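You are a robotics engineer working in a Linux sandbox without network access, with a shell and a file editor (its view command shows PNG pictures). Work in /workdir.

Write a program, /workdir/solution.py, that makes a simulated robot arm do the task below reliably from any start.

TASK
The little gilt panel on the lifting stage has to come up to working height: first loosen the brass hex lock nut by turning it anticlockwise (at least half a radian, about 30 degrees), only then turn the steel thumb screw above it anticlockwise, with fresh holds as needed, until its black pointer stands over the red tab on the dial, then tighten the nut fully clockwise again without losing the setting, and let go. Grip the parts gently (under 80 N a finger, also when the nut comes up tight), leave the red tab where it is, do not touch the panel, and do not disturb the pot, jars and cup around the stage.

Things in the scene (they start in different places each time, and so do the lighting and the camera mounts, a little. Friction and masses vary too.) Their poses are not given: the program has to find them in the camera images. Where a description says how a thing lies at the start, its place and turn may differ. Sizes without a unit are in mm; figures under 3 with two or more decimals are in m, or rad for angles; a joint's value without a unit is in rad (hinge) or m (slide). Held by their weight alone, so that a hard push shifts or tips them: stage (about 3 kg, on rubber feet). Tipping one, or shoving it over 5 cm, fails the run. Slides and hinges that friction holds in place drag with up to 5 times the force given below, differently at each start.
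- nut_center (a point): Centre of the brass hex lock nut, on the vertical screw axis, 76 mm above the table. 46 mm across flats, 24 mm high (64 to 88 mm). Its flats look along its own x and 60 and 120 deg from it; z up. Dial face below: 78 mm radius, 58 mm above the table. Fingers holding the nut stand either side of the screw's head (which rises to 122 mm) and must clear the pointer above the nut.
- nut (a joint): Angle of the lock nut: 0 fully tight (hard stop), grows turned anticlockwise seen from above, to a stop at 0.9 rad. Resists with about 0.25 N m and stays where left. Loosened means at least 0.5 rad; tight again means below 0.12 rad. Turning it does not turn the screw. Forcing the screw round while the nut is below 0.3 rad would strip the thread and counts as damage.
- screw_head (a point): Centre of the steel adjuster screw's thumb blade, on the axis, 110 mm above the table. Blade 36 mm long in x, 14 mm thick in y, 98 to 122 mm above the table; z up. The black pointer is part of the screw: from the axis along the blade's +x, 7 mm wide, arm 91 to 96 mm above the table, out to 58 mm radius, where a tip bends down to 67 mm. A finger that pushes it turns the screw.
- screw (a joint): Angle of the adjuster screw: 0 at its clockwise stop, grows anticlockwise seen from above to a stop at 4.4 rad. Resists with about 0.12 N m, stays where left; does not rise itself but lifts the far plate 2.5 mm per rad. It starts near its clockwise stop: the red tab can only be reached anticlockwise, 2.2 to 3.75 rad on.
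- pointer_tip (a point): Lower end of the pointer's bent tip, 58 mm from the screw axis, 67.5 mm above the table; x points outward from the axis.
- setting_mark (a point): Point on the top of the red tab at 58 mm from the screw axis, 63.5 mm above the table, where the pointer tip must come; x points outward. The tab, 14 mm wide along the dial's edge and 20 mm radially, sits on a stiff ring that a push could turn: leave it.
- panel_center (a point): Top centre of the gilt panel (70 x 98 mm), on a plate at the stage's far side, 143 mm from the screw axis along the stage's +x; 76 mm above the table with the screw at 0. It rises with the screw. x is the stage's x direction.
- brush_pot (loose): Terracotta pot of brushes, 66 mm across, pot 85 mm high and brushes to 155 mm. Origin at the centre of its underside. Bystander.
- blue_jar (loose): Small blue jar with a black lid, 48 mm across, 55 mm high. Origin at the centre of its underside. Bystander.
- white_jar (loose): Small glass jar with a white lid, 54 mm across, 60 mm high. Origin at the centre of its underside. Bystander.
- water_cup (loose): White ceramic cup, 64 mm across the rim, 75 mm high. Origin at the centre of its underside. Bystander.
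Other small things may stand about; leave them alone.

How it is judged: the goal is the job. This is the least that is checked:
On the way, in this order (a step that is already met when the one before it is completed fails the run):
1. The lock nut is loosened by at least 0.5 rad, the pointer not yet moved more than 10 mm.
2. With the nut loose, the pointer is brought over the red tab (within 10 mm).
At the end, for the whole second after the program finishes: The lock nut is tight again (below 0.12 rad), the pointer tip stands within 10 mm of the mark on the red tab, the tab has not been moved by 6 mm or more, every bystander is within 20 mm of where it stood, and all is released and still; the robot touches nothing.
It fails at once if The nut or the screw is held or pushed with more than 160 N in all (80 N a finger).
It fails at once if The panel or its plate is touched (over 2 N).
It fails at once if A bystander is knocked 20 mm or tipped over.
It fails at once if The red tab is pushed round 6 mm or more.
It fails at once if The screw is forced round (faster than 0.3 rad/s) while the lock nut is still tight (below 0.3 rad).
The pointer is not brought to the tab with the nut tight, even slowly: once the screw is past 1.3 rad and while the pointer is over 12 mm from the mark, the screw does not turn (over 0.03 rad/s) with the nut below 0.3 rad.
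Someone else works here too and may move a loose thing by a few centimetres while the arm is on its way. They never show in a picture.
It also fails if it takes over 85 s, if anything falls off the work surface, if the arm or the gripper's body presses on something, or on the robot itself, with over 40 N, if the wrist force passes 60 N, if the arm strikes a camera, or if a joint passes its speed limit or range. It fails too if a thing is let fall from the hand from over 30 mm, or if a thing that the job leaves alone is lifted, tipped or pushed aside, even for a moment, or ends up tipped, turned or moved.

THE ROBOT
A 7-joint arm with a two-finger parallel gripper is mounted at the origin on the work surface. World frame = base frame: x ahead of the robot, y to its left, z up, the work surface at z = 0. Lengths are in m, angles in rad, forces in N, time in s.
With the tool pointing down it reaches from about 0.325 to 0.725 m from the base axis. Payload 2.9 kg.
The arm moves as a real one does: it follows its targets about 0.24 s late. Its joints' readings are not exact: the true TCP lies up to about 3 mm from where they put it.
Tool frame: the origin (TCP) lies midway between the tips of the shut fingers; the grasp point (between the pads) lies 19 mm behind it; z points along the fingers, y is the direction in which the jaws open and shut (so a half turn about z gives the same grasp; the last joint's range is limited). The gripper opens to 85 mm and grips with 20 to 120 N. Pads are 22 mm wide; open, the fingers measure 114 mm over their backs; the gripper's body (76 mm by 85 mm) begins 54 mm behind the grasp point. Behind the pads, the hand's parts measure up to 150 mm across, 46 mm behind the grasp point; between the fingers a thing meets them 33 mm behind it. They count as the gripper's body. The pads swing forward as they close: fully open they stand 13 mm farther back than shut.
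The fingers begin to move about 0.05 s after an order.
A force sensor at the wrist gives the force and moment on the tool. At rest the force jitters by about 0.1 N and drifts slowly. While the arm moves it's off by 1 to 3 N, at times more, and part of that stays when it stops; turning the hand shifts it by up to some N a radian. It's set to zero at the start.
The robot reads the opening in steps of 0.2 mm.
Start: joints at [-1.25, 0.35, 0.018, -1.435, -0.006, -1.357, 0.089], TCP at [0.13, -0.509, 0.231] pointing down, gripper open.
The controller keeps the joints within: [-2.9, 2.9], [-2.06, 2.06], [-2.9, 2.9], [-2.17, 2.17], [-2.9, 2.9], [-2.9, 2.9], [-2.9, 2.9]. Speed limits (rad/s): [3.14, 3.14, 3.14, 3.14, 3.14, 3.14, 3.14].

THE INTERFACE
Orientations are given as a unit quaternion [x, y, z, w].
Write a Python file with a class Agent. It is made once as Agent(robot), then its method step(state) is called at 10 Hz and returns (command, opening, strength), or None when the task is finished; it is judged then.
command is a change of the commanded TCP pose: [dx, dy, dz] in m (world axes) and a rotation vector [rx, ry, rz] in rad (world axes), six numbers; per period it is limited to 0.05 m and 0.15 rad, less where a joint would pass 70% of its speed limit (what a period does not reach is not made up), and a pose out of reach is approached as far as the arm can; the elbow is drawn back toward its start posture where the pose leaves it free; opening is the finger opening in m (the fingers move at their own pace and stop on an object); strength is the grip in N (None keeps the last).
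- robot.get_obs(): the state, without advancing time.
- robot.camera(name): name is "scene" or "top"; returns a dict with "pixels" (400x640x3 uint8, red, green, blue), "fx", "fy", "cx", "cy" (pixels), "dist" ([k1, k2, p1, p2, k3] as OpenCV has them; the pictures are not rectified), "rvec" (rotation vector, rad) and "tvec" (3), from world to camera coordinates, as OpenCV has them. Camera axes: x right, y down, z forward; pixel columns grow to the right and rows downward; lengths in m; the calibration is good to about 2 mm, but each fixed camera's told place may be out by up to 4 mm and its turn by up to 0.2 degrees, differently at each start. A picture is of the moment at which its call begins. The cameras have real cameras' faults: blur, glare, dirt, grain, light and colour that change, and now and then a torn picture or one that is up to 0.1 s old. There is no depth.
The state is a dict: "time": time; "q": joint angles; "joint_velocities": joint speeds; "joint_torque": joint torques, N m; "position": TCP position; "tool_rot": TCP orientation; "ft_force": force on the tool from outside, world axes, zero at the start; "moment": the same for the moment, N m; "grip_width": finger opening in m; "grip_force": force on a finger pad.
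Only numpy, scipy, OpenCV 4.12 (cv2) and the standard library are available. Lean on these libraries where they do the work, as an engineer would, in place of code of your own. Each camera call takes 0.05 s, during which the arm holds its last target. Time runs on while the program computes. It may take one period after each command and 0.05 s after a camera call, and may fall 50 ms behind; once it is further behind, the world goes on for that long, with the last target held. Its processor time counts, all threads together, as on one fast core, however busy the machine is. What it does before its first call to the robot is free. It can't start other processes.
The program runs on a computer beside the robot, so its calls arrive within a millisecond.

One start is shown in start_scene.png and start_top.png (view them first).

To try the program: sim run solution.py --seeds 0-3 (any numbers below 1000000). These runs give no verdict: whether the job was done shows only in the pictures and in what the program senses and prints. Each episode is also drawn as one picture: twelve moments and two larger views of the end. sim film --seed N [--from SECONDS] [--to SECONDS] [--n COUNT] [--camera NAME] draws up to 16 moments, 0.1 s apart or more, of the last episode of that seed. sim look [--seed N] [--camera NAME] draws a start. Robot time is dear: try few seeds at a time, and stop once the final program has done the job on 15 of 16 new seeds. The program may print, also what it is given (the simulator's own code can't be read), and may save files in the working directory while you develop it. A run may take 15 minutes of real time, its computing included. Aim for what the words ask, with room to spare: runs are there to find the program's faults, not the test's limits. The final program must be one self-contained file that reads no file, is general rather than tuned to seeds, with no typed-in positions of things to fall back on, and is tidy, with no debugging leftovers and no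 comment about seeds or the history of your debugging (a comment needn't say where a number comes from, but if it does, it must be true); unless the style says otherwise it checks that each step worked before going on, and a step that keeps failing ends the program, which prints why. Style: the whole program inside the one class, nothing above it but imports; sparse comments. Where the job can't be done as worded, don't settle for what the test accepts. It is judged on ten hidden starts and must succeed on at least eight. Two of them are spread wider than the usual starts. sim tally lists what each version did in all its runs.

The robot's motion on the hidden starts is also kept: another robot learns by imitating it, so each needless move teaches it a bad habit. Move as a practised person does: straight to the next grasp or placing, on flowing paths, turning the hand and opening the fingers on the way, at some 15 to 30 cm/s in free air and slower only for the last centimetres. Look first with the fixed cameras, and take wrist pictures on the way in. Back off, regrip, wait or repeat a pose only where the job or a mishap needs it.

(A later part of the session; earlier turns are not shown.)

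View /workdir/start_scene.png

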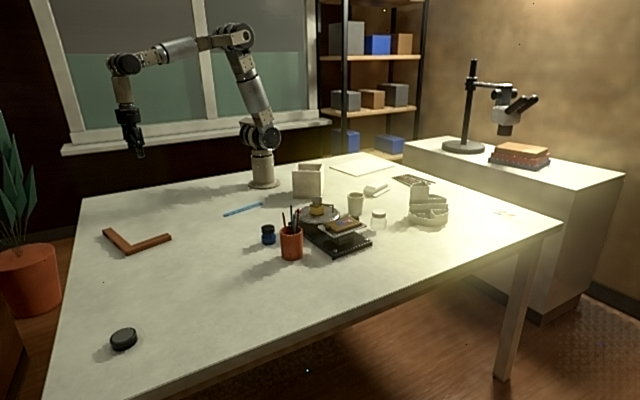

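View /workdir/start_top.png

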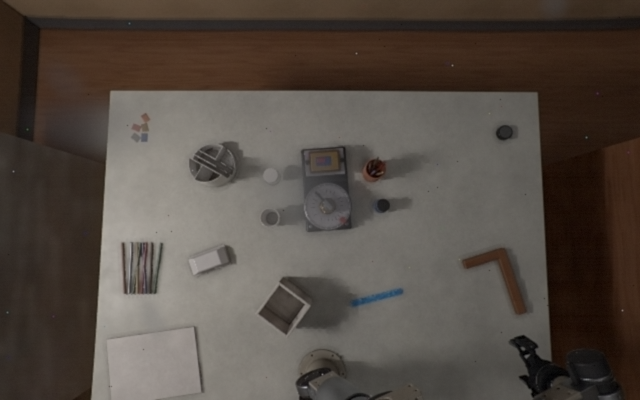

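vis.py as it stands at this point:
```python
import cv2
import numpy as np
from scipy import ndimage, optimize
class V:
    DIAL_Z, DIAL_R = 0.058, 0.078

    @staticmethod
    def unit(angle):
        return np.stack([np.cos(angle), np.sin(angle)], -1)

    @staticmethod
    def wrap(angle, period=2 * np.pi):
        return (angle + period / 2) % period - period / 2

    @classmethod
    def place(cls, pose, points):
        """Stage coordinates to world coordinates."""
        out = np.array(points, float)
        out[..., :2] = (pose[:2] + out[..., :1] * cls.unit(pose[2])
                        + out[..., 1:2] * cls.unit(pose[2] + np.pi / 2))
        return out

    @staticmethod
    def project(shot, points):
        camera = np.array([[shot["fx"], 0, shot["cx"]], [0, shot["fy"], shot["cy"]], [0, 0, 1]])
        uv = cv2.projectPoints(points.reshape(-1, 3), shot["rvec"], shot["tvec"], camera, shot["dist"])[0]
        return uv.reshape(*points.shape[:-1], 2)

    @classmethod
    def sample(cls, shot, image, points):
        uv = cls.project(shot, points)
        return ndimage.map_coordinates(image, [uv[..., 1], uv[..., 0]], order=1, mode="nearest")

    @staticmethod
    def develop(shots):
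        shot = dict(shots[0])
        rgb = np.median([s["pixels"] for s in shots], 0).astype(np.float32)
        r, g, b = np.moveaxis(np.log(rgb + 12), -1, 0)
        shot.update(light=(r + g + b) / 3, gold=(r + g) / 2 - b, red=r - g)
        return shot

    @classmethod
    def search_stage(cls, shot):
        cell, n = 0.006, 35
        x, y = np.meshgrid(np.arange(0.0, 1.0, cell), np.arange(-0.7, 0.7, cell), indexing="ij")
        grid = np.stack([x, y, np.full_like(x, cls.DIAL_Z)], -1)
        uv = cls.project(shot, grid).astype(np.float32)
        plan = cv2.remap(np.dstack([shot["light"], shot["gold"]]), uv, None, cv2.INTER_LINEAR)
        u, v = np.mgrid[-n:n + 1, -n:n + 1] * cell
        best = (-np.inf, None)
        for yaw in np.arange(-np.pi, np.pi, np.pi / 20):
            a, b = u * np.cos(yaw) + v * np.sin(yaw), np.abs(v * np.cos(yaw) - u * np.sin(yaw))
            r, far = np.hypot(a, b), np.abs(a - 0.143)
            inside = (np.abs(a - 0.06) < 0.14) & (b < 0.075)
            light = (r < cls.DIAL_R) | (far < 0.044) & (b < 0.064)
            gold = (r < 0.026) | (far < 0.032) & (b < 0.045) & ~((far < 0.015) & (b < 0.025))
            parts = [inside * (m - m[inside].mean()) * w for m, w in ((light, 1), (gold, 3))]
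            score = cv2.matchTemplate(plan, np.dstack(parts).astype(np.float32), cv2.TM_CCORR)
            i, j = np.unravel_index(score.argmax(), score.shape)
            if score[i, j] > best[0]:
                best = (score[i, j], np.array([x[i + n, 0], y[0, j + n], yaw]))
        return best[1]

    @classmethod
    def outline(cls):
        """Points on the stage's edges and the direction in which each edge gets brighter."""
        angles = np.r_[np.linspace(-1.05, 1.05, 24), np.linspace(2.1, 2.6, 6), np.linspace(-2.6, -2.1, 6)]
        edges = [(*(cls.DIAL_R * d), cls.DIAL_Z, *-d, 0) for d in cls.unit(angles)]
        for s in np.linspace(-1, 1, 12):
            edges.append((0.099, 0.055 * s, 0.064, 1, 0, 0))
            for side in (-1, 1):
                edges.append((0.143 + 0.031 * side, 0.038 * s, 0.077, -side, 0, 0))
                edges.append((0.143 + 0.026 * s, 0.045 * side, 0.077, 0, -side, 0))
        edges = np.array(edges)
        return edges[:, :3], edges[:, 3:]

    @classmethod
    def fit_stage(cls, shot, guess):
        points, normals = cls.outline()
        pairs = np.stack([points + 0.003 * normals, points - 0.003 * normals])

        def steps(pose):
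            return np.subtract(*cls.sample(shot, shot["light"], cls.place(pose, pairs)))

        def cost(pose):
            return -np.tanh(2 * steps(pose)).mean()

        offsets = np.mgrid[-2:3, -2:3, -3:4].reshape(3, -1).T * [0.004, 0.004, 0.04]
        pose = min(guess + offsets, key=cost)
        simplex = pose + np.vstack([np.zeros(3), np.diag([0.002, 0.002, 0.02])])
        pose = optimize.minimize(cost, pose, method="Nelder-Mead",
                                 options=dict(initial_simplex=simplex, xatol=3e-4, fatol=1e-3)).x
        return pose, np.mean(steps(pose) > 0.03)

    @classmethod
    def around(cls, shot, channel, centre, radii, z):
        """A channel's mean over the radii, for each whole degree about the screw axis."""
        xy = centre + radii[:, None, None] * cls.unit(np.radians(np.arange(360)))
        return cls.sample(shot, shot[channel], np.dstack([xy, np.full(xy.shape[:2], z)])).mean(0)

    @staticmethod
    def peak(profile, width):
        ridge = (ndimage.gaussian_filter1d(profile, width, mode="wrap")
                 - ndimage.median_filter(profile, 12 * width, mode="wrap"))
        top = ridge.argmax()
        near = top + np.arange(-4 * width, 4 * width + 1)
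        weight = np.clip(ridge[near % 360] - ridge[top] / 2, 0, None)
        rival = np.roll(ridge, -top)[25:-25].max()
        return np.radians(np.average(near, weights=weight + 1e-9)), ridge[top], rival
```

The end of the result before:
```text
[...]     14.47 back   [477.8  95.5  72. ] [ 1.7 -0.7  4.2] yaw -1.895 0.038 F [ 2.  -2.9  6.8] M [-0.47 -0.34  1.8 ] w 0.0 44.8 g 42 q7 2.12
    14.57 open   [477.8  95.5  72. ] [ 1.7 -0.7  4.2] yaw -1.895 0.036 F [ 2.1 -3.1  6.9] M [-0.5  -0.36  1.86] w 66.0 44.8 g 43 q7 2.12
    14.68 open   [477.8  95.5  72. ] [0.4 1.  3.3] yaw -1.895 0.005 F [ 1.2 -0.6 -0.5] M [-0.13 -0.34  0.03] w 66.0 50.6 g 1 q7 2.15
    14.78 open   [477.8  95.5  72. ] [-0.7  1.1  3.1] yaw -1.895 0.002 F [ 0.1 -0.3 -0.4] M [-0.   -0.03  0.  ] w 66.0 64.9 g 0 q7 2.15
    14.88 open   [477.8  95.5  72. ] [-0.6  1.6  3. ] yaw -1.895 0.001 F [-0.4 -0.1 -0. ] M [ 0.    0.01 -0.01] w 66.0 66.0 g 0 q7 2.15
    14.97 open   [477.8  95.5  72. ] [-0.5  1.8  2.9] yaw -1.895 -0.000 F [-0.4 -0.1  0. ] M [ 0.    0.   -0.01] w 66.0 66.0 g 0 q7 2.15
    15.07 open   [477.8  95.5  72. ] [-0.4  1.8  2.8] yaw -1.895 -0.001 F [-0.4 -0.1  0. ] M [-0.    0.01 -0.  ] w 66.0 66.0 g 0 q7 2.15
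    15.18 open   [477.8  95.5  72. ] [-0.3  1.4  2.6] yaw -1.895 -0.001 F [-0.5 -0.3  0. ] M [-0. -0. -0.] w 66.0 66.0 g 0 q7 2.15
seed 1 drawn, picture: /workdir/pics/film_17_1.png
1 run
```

```bash
cd /workdir; cat > solution.py <<'E'
import cv2
import numpy as np
from scipy import ndimage, optimize
from scipy.signal.windows import tukey
from scipy.spatial.transform import Rotation


class Agent:
    """Loosens the lock nut, turns the pointer to the red tab and tightens the nut again.

    A hand pose is [x, y, z, yaw] with the fingers down; a stage pose is [x, y, yaw].
    Motions are generators that yield once per control period.
    """

    PERIOD = 0.1
    DIAL_Z, DIAL_R, POINTER_Z, TAB_Z = 0.058, 0.078, 0.0935, 0.0635
    NUT_Z, BLADE_Z, CLEAR_Z, TRAVEL_Z = 0.070, 0.102, 0.15, 0.22
    NUT_WIDTH, BLADE_WIDTH = 0.046, 0.014
    FIRST_OPENING, NUT_OPENING, BLADE_OPENING = 0.072, 0.064, 0.052
    GRIP, FIRM_GRIP = 45.0, 60.0
    LOOSEN = 0.66
    WRIST_RANGE = 2.72
    MAX_TORQUE, MAX_FORCE = 2.2, 40.0
    TRIES = 3

    def __init__(self, robot):
        self.robot = robot
        self.state = self.goal = self.sent = None
        self.opening, self.strength = 0.085, self.GRIP
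        self.job = self.run()

    def step(self, state):
        self.state = state
        if self.goal is None:
            self.goal = np.r_[state["position"], 0.0]
            self.goal[3] = self.hand_yaw()
            self.sent = self.goal[:3].copy(), Rotation.from_quat(state["tool_rot"])
        try:
            next(self.job)
        except StopIteration:
            return None
        turn = Rotation.from_euler("xz", [np.pi, self.goal[3]])
        command = np.r_[self.goal[:3] - self.sent[0], (turn * self.sent[1].inv()).as_rotvec()]
        self.sent = self.goal[:3].copy(), turn
        return command, self.opening, self.strength

    # The job

    def run(self):
        try:
            yield from self.loosen_nut()
            yield from self.set_pointer()
            yield from self.tighten_nut()
            print("Done: pointer turned to the tab, nut tight against its stop.")
        except RuntimeError as error:
            print("Stopped:", error)
        yield from self.withdraw()

    def loosen_nut(self):
        for attempt in range(self.TRIES):
            if attempt:
                yield from self.stand_aside()
            yield from self.survey()
            if (yield from self.approach()) and (yield from self.grip(self.NUT_WIDTH)):
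                break
        else:
            raise RuntimeError("could not get hold of the nut's flats")
        start = self.hand_yaw()
        yield from self.turn_to(start + self.LOOSEN, 0.8)
        self.loosened = self.hand_yaw() - start
        self.flats = self.hand_yaw()
        if self.loosened < 0.57:
            raise RuntimeError("the nut did not come loose")

    def set_pointer(self):
        misses = 0
        while self.tab - self.pointer > 0.05:
            left = self.tab - self.pointer
            yaw = self.wrist_choice(self.pointer, 0.0, min(left, 1.0))
            if not ((yield from self.shift(np.r_[self.axis, self.BLADE_Z, yaw], self.BLADE_WIDTH))
                    and (yield from self.grip(self.BLADE_WIDTH))):
                misses += 1
                if misses == self.TRIES:
                    raise RuntimeError("could not get hold of the screw's blade")
                continue
            room = self.wrist_middle + self.WRIST_RANGE - yaw
            yield from self.turn_to(yaw + (left if left <= room else min(room, left - 0.6)), 1.3)
            self.pointer += self.hand_yaw() - yaw
        if abs(self.tab - self.pointer) > 0.1:
            raise RuntimeError("the pointer went past the tab")

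    def tighten_nut(self):
        for _ in range(self.TRIES):
            pose = self.nut_hold(self.flats, -self.loosened)
            pose[3] = self.wrist_choice(pose[3], -self.loosened - 0.1, 0.0)
            if (yield from self.shift(pose, self.NUT_WIDTH)) and (yield from self.grip(self.NUT_WIDTH)):
                break
        else:
            raise RuntimeError("could not get hold of the nut to tighten it")
        stop = pose[3] - self.loosened
        rate, drag = 0.0, []
        while self.hand_yaw() > stop - 0.2:
            left = self.hand_yaw() - stop
            torque = self.state["moment"][2] - self.rest_torque
            if left < 0.15 and drag and torque > np.median(drag) + 0.3:
                return
            if 0.15 < left < self.loosened - 0.08:
                drag.append(torque)
            rate = min(rate + 0.025, np.clip(0.3 * (self.goal[3] - stop), 0.012, 0.08))
            yield from self.turn_by(-rate)
        raise RuntimeError("the nut did not come up against its stop")

    # Where to put the hand

    def nut_hold(self, flats, sweep):
        """The hold on the nut that keeps the fingers farthest from the pointer through a turn.

        flats is any hand yaw at which the pads lie flat on the nut.
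        """
        middle = self.wrap(flats + sweep / 2 - self.pointer, np.pi / 3)
        worst = abs(middle) + abs(sweep) / 2
        gap = self.NUT_WIDTH / 2 * np.cos(worst) - 0.011 * np.sin(worst) - 0.0035
        back = np.clip((0.008 - gap) / np.sin(worst), 0.0, 0.004)
        yaw = self.pointer + middle - sweep / 2
        return np.r_[self.axis - back * self.unit(yaw), self.NUT_Z, yaw]

    def wrist_choices(self, yaw, low, high):
        """The half turns of yaw that leave the wrist free from yaw + low to yaw + high."""
        yaws = yaw + np.pi * np.arange(-4, 5)
        return yaws[(yaws + low >= self.wrist_middle - self.WRIST_RANGE)
                    & (yaws + high <= self.wrist_middle + self.WRIST_RANGE)]

    def wrist_choice(self, yaw, low, high):
        return min(self.wrist_choices(yaw, low, high), key=lambda y: abs(y - self.goal[3]))

    def first_hold(self):
        """Starts as far clockwise as the wrist allows, to leave it room for the screw."""
        pose = self.nut_hold(self.flats, self.LOOSEN)
        to_blade = self.pointer - pose[3]
        pose[3] = self.wrist_choices(pose[3], min(to_blade, 0.0), max(to_blade, self.LOOSEN))[0]
        return pose

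    # Free motion

    @classmethod
    def leg(cls, change, speed=0.28, rate=1.3, ramp=5, least=5):
        """Steps that make a change of hand pose, with smooth ramps at both ends."""
        cruise = max(np.linalg.norm(change[:3]) / speed, abs(change[3]) / rate) / cls.PERIOD
        count = max(int(np.ceil(cruise)) + ramp, least)
        weights = tukey(count + 2, min(1.0, 2 * ramp / (count + 1)))[1:-1]
        return np.outer(weights / weights.sum(), change)

    @staticmethod
    def blend(first, second, overlap):
        start = max(len(first) - overlap, 0)
        steps = np.zeros((max(len(first), start + len(second)), 4))
        steps[:len(first)] += first
        steps[start:start + len(second)] += second
        return steps

    def glide(self, steps, guarded=False):
        """Follows the steps; if guarded, backs up and returns False on meeting something."""
        rest = self.state["ft_force"].copy()
        for change in steps:
            if guarded and self.state["ft_force"][2] - rest[2] > 12:
                self.goal[2] = self.state["position"][2] + 0.01
                yield from self.pause(4)
                return False
            self.goal += change
            yield
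        return True

    @staticmethod
    def pause(periods):
        for _ in range(periods):
            yield

    def approach(self):
        pose = self.first_hold()
        change = pose - self.goal
        across = self.leg(change * [1, 1, 0, 1], ramp=7)
        # Bow the path outward where a straight one would pass too near the arm's base.
        path = self.goal[:2] + np.cumsum(across[:, :2], 0)
        share = np.linspace(0, 1, 21)[:, None]
        line = self.goal[:2] + share * change[:2]
        nearest = min(line, key=np.linalg.norm)
        bow = max(0.38 - np.linalg.norm(nearest), 0.0) * nearest / np.linalg.norm(nearest)
        done = np.linalg.norm(path - self.goal[:2], axis=1) / np.linalg.norm(change[:2])
        across[:, :2] += np.diff(np.outer(np.r_[0, 4 * done * (1 - done)], bow), axis=0)
        steps = self.blend(across, self.leg(change * [0, 0, 1, 0], speed=0.17, ramp=7), 7)

        self.opening = self.FIRST_OPENING
        last_look = int(np.argmax(np.linalg.norm(path - pose[:2], axis=1) < 0.18))
        yield from self.glide(steps[:last_look])
        steps = steps[last_look:]
        if self.stage_has_moved():
            change = self.first_hold() - pose
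            steps = self.blend(steps, self.leg(change), len(steps))
        return (yield from self.glide(np.vstack([steps, np.zeros((2, 4))]), guarded=True))

    def shift(self, pose, width):
        """Lets go and moves to the next hold, passing the pointer only while above it."""
        rising = pose[2] > self.goal[2] + 0.015
        low = rising or width == self.NUT_WIDTH
        yield from self.release(self.NUT_OPENING if low else self.BLADE_OPENING)
        change = pose - self.goal
        swing = self.leg(change * [1, 1, 0, 1], rate=1.4, ramp=3)
        lift = self.leg(change * [0, 0, 1, 0], speed=0.1, ramp=3)
        overlap = 2 if abs(change[3]) > 1.2 else 6
        if rising:
            steps = self.blend(lift, swing, overlap)
        elif change[2] < -0.015:
            steps = self.blend(swing, lift, overlap)
        else:
            steps = self.blend(swing, lift, len(swing))
        return (yield from self.glide(np.vstack([steps, np.zeros((2, 4))]), guarded=True))

    def withdraw(self, height=CLEAR_Z):
        if self.goal[2] < height:
            yield from self.release(max(self.opening, self.NUT_OPENING))
            yield from self.glide(self.leg(np.r_[0, 0, height - self.goal[2], 0], speed=0.2, ramp=4))
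            yield from self.pause(2)

    def stand_aside(self):
        yield from self.withdraw(self.TRAVEL_Z)
        aside = 0.5 * self.unit(np.arctan2(self.goal[1], self.goal[0]) - 0.7)
        yield from self.glide(self.leg(np.r_[aside - self.goal[:2], 0, 0]))
        yield from self.pause(3)

    # Holding and turning

    def hand_yaw(self):
        x_axis = Rotation.from_quat(self.state["tool_rot"]).apply([1, 0, 0])
        return self.goal[3] + self.wrap(np.arctan2(x_axis[1], x_axis[0]) - self.goal[3])

    def give_way(self):
        force = self.state["ft_force"] - self.rest_force
        excess = force - np.clip(force, -2.5, 2.5)
        self.goal[:3] += np.clip(excess * [6e-5, 6e-5, 3e-5], -0.001, 0.001)

    def grip(self, width):
        """Closes softly, letting the part centre the hand; True if it is held by its flats."""
        self.rest_force, self.rest_torque = self.state["ft_force"].copy(), self.state["moment"][2]
        self.strength = self.GRIP
        for _ in range(20):
            self.opening = max(self.opening - max(0.004, 0.4 * (self.opening - width - 0.004)), 0.0)
            self.give_way()
            yield
            if self.state["grip_force"] > 0.7 * self.GRIP:
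                self.opening, self.held_width = 0.0, self.state["grip_width"]
                return abs(self.held_width - width) < 0.003
            if self.state["grip_width"] < width - 0.006:
                break
        return False

    def release(self, opening):
        self.goal[3] = self.hand_yaw()
        free = min(self.state["grip_width"] + 0.004, opening - 0.002)
        self.opening = opening
        for _ in range(10):
            if self.state["grip_width"] > free:
                return
            yield
        raise RuntimeError("the fingers did not open")

    def turn_by(self, angle):
        """One period of turning the held part about its axis."""
        spread = self.state["grip_width"] - self.held_width
        if spread > 0.001:
            self.strength = self.FIRM_GRIP
        if abs(spread) > 0.004:
            raise RuntimeError("the part slipped in the fingers")
        if (abs(self.state["moment"][2] - self.rest_torque) > self.MAX_TORQUE
                or np.linalg.norm(self.state["ft_force"] - self.rest_force) > self.MAX_FORCE):
            raise RuntimeError("the part is jammed")
        self.feel_axis()
        self.goal[:2] = self.place(np.r_[self.axis, angle], self.goal[:2] - self.axis)
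        self.goal[3] += angle
        self.give_way()
        yield

    def turn_to(self, yaw, rate):
        trailing = 0.02
        for change in self.leg(np.r_[0, 0, 0, yaw + trailing - self.goal[3]], rate=rate, ramp=4):
            yield from self.turn_by(change[3])
        for waited in range(15):
            if self.hand_yaw() > yaw - 0.025:
                return
            yield from self.turn_by(0.01 if waited > 3 else 0.0)
        raise RuntimeError("the hand did not complete its turn")

    def feel_axis(self):
        """Kalman update: the screw axis lies midway between the pads that hold the part."""
        jaws = self.unit(self.hand_yaw() + np.pi / 2)
        gain = self.doubt @ jaws / (jaws @ self.doubt @ jaws + 0.002 ** 2)
        self.axis = self.axis + gain * (jaws @ (self.state["position"][:2] - self.axis))
        self.doubt = self.doubt - np.outer(gain, jaws @ self.doubt) + 0.0002 ** 2 * np.eye(2)

    # Seeing

    def survey(self):
        for _ in range(2 * self.TRIES):
            shot = self.look(3)
            if self.read_stage(shot, self.search_stage(shot)):
                return
            yield
        raise RuntimeError("could not make out the stage, its pointer and the red tab")

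    def stage_has_moved(self):
        shot = self.look(1)
        pose, support = self.fit_stage(shot, self.stage)
        if support > 0.7 and np.all(np.abs(pose - self.stage) < [0.005, 0.005, 0.06]):
            return False
        shot = self.look(1)
        return self.read_stage(shot, self.search_stage(shot))

    def read_stage(self, shot, guess):
        """Takes over the stage, pointer and tab from a picture if all three are plain in it."""
        pose, support = self.fit_stage(shot, guess)
        pointer = self.peak(-self.around(shot, "light", pose, (0.032, 0.054), self.POINTER_Z), 2)
        tab = self.peak(self.around(shot, "red", pose, (0.056, 0.072), self.TAB_Z), 4)
        if support < 0.8 or pointer is None or tab is None:
            return False
        travel = (tab - pointer) % (2 * np.pi)
        if not 1.9 < travel < 4.1:
            return False
        self.stage, self.axis, self.doubt = pose, pose[:2].copy(), 0.004 ** 2 * np.eye(2)
        self.pointer, self.tab = pointer, pointer + travel
        self.flats = pose[2] + np.pi / 2
        hand = self.state["position"]
        self.wrist_middle = (self.hand_yaw() + self.state["q"][6]
                             + np.arctan2(pose[1], pose[0]) - np.arctan2(hand[1], hand[0]))
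        return True

    def look(self, count):
        shots = [self.robot.camera("top") for _ in range(count)]
        pixels = np.sort([s["pixels"] for s in shots], 0)[count // 2] if count > 1 else shots[0]["pixels"]
        r, g, b = cv2.split(cv2.log(pixels.astype(np.float32) + 12))
        return dict(shots[0], light=(r + g + b) / 3, gold=(r + g) / 2 - b, red=r - g)

    @classmethod
    def search_stage(cls, shot):
        """Coarse pose, by matching a plan of the stage against a plan view of the table."""
        cell, half = 0.006, 35
        x, y = np.mgrid[0.0:1.0:cell, -0.7:0.7:cell]
        uv = cls.project(shot, np.dstack([x, y, np.full_like(x, cls.DIAL_Z)])).astype(np.float32)
        plan = cv2.remap(np.dstack([shot["light"], shot["gold"]]), uv, None, cv2.INTER_LINEAR)
        u, v = np.mgrid[-half:half + 1, -half:half + 1] * cell
        found = []
        for yaw in np.arange(-np.pi, np.pi, np.pi / 20):
            ahead, aside = u * np.cos(yaw) + v * np.sin(yaw), np.abs(v * np.cos(yaw) - u * np.sin(yaw))
            radius, off_panel = np.hypot(u, v), np.abs(ahead - 0.143)
            base = (np.abs(ahead - 0.06) < 0.14) & (aside < 0.075)
            light = (radius < cls.DIAL_R) | (off_panel < 0.044) & (aside < 0.064)
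            painting = (off_panel < 0.015) & (aside < 0.025)
            gold = (radius < 0.026) | (off_panel < 0.032) & (aside < 0.045) & ~painting
            template = np.dstack([base * (light - light[base].mean()), 3 * base * (gold - gold[base].mean())])
            _, score, _, (j, i) = cv2.minMaxLoc(cv2.matchTemplate(plan, template.astype(np.float32), cv2.TM_CCORR))
            found.append((score, x[i + half, 0], y[0, j + half], yaw))
        return np.array(max(found)[1:])

    @classmethod
    def outline(cls):
        """Points on the edges of dial, plate and panel, and the way each edge gets brighter."""
        angles = np.r_[np.linspace(-1.05, 1.05, 24), np.linspace(2.1, 2.6, 6), np.linspace(-2.6, -2.1, 6)]
        edges = [(*(cls.DIAL_R * d), cls.DIAL_Z, *-d, 0) for d in cls.unit(angles)]
        for s in np.linspace(-1, 1, 12):
            edges.append((0.099, 0.055 * s, 0.064, 1, 0, 0))
            for side in (-1, 1):
                edges.append((0.143 + 0.031 * side, 0.038 * s, 0.077, -side, 0, 0))
                edges.append((0.143 + 0.026 * s, 0.045 * side, 0.077, 0, -side, 0))
        return np.hsplit(np.array(edges), 2)

    @classmethod
    def fit_stage(cls, shot, guess):
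        """Fine pose, and the share of the outline that the picture bears out."""
        points, normals = cls.outline()
        pairs = np.stack([points + 0.003 * normals, points - 0.003 * normals])

        def contrast(pose):
            return np.subtract(*cls.sample(shot, "light", cls.place(pose, pairs)))

        def cost(pose):
            return -np.tanh(2 * contrast(pose)).mean()

        pose = min(guess + np.mgrid[-2:3, -2:3, -3:4].reshape(3, -1).T * [0.004, 0.004, 0.04], key=cost)
        simplex = pose + np.vstack([np.zeros(3), np.diag([0.002, 0.002, 0.02])])
        pose = optimize.minimize(cost, pose, method="Nelder-Mead",
                                 options=dict(initial_simplex=simplex, xatol=3e-4, fatol=1e-3)).x
        return pose, np.mean(contrast(pose) > 0.03)

    @classmethod
    def around(cls, shot, channel, pose, radii, z):
        """A channel's mean over a ring about the screw axis, for each whole degree."""
        xy = pose[:2] + np.linspace(*radii, 8)[:, None, None] * cls.unit(np.radians(np.arange(360)))
        return cls.sample(shot, channel, np.dstack([xy, np.full(xy.shape[:2], z)])).mean(0)

    @staticmethod
    def peak(profile, width):
        """The angle of the one clear peak in a ring's profile, or None."""
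        ridge = (ndimage.gaussian_filter1d(profile, width, mode="wrap")
                 - ndimage.median_filter(profile, 12 * width, mode="wrap"))
        top = ridge.argmax()
        if ridge[top] < max(0.03, 1.6 * np.roll(ridge, -top)[25:-25].max()):
            return None
        near = top + np.arange(-4 * width, 4 * width + 1)
        return np.radians(np.average(near, weights=np.clip(ridge[near % 360] - ridge[top] / 2, 0, None)))

    # Geometry

    @staticmethod
    def unit(angle):
        return np.stack([np.cos(angle), np.sin(angle)], -1)

    @staticmethod
    def wrap(angle, period=2 * np.pi):
        return (angle + period / 2) % period - period / 2

    @classmethod
    def place(cls, pose, points):
        """Points given in the frame [x, y, yaw], in world coordinates."""
        world = np.array(points, float)
        world[..., :2] = pose[:2] + world[..., :2] @ cls.unit(pose[2] + np.array([0, np.pi / 2]))
        return world

    @staticmethod
    def project(shot, points):
        camera = np.array([[shot["fx"], 0, shot["cx"]], [0, shot["fy"], shot["cy"]], [0, 0, 1]])
        uv = cv2.projectPoints(points.reshape(-1, 3), shot["rvec"], shot["tvec"], camera, shot["dist"])[0]
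        return uv.reshape(*points.shape[:-1], 2)

    @classmethod
    def sample(cls, shot, channel, points):
        uv = cls.project(shot, points)
        return ndimage.map_coordinates(shot[channel], [uv[..., 1], uv[..., 0]], order=1, mode="nearest")
E
cat > devtail.py <<'E'


import pickle, traceback
Base = Agent
class Agent(Base):
    """Development wrapper: logs, then moves clear and measures the outcome from above."""
    def __init__(s, robot):
        s.rows=[]; s.tag='go'; s.ev=[]; s.first=None
        super().__init__(robot)
    def step(s, st):
        out=super().step(st)
        s.rows.append((st['time'],s.tag,*s.goal,*st['position'],s.hand_yaw(),*st['ft_force'],st['moment'][2],s.opening,st['grip_width'],st['grip_force'],st['q'][6]))
        return out
    def tagged(s,name,g):
        old=s.tag; s.tag=name; r=yield from g; s.tag=old; return r
    def grip(s,w):
        r=yield from s.tagged('grip',super().grip(w)); s.ev.append('grip %s w%.1f z%.1f'%(r,s.state['grip_width']*1e3,s.state['position'][2]*1e3)); return r
    def shift(s,p,w): return (yield from s.tagged('shift',super().shift(p,w)))
    def loosen_nut(s): yield from s.tagged('loosen',super().loosen_nut())
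    def approach(s): return (yield from s.tagged('go',super().approach()))
    def set_pointer(s): yield from s.tagged('screw',super().set_pointer())
    def tighten_nut(s):
        yield from s.tagged('tight',super().tighten_nut()); s.ev.append('stop at %.3f of start'%(s.wrap(s.hand_yaw()-s.flats+s.loosened,np.pi/3)))
    def read_stage(s,shot,g):
        r=super().read_stage(shot,g); s.ev.append('read %s'%r)
        if r: s.first=(s.stage.copy(),s.pointer,s.tab)
        return r
    def run(s):
        yield from super().run()
        T=s.state['time']; rows=list(s.rows); s.tag='after'
        yield from s.stand_aside()
        shot=s.look(3); p,q=s.fit_stage(shot,s.search_stage(shot))
        a=s.peak(-s.around(shot,'light',p,(.032,.054),s.POINTER_Z),2); b=s.peak(s.around(shot,'red',p,(.056,.072),s.TAB_Z),4)
        st,p0,t0=s.first
        print(' | '.join(s.ev))
        print('T %.1f stage'%T,st.round(3),'s0 %.2f travel %.2f loosened %.3f'%(s.wrap(p0-st[2]),t0-p0,getattr(s,'loosened',0)),'axis fix',((s.axis-st[:2])*1e3).round(1))
        print('END pointer-tab0 %.1f mm; tab now-tab0 %s; stage moved'%(58*s.wrap(a-t0) if a else 99, None if b is None else round(58*s.wrap(b-t0),1)),((p-st)*1e3).round(1))
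        for tag in ('go','grip','loosen','shift','screw','tight'):
            A=np.array([r[2:] for r in rows if r[1]==tag])
            if len(A): print('  %-6s n%3d Fxy %.0f Fz %.0f..%.0f Mz %.2f..%.2f g %.0f q7 %.2f..%.2f'%(tag,len(A),np.hypot(A[:,8],A[:,9]).max(),A[:,10].min(),A[:,10].max(),A[:,11].min(),A[:,11].max(),A[:,14].max(),A[:,15].min(),A[:,15].max()),end=';')
        print()
        n='%d_%d'%(st[0]*1e3,st[1]*1e3); print('log',n)
        pickle.dump((rows,shot['pixels']),open('/workdir/logs/%s.pkl'%n,'wb'))
E
cat > show.py <<'E'
import pickle,sys
for r in pickle.load(open('logs/%s.pkl'%sys.argv[1],'rb'))[0]:
    if len(sys.argv)>2 and not float(sys.argv[2])<=r[0]<=float(sys.argv[3]): continue
    t,tag,*v=r
    print('%5.2f %-6s g %6.1f %6.1f %5.1f %6.3f p %6.1f %6.1f %5.1f %6.3f F %5.1f %5.1f %5.1f M %5.2f w %4.1f %4.1f g %2.0f q7 %5.2f'%(t,tag,*[x*k for x,k in zip(v,[1e3,1e3,1e3,1]*2+[1]*4+[1e3,1e3,1,1])]))
E
mkdir -p logs; cat solution.py devtail.py > dev.py; sim run dev.py --seeds 0-1
```

```text
seed 0: ran (25.57 s, 0.23 s of it while the program computed)
  peaks (forces smoothed over 0.04 s; joint_speed as a share of its limit): {'wrist_N': 22.06, 'joint_speed': 0.39}
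  printed:
    Done: pointer turned to the tab, nut tight against its stop.
    read True | grip True w44.8 z71.6 | grip True w12.8 z105.2 | grip True w12.8 z103.4 | grip True w44.8 z73.2 | stop at -0.043 of start
    T 20.7 stage [ 0.596 -0.103 -0.899] s0 0.57 travel 2.98 loosened 0.642 axis fix [-2.6  1.1]
    END pointer-tab0 -1.0 mm; tab now-tab0 -0.6; stage moved [ 1.  -1.2  1.9]
      go     n 53 Fxy 3 Fz -6..1 Mz -0.02..1.18 g 49 q7 0.09..0.40;  grip   n 25 Fxy 2 Fz -3..1 Mz -0.00..0.08 g 11 q7 -0.30..0.92;  loosen n 15 Fxy 17 Fz -0..16 Mz -0.56..0.38 g 49 q7 -0.23..0.36;  shift  n 54 Fxy 4 Fz -4..4 Mz -0.54..0.03 g 47 q7 -2.00..0.79;  screw  n 36 Fxy 13 Fz -10..17 Mz -0.15..0.01 g 47 q7 -1.93..0.93;  tight  n 21 Fxy 3 Fz -5..8 Mz 0.19..0.74 g 49 q7 -0.31..0.31;
    log 596_-102
seed 1: ran (21.01 s, 0.26 s of it while the program computed)
  peaks (forces smoothed over 0.04 s; joint_speed as a share of its limit): {'wrist_N': 15.97, 'joint_speed': 0.39}
  printed:
    Done: pointer turned to the tab, nut tight against its stop.
    read True | grip True w44.6 z74.2 | grip True w12.8 z105.4 | grip True w44.8 z72.7 | stop at -0.040 of start
    T 16.3 stage [0.476 0.095 0.803] s0 0.79 travel 3.07 loosened 0.640 axis fix [ 2.2 -4.2]
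    END pointer-tab0 -1.5 mm; tab now-tab0 -0.7; stage moved [ -0.2   1.3 -10.2]
      go     n 55 Fxy 5 Fz -5..1 Mz -0.01..1.13 g 48 q7 -1.03..2.21;  grip   n 18 Fxy 10 Fz -0..3 Mz -0.01..0.10 g 4 q7 -1.62..2.20;  loosen n 15 Fxy 6 Fz 5..16 Mz -0.56..0.08 g 49 q7 1.54..2.17;  shift  n 20 Fxy 7 Fz -6..8 Mz -0.53..0.03 g 48 q7 -1.57..1.79;  screw  n 31 Fxy 5 Fz -7..1 Mz -0.17..-0.06 g 45 q7 -1.11..1.85;  tight  n 21 Fxy 5 Fz -5..7 Mz 0.01..0.73 g 49 q7 -1.62..-1.04;
    log 476_95
seed 0 drawn, picture: /workdir/pics/film_19_0.png
seed 1 drawn, picture: /workdir/pics/film_19_1.png
2 run
```

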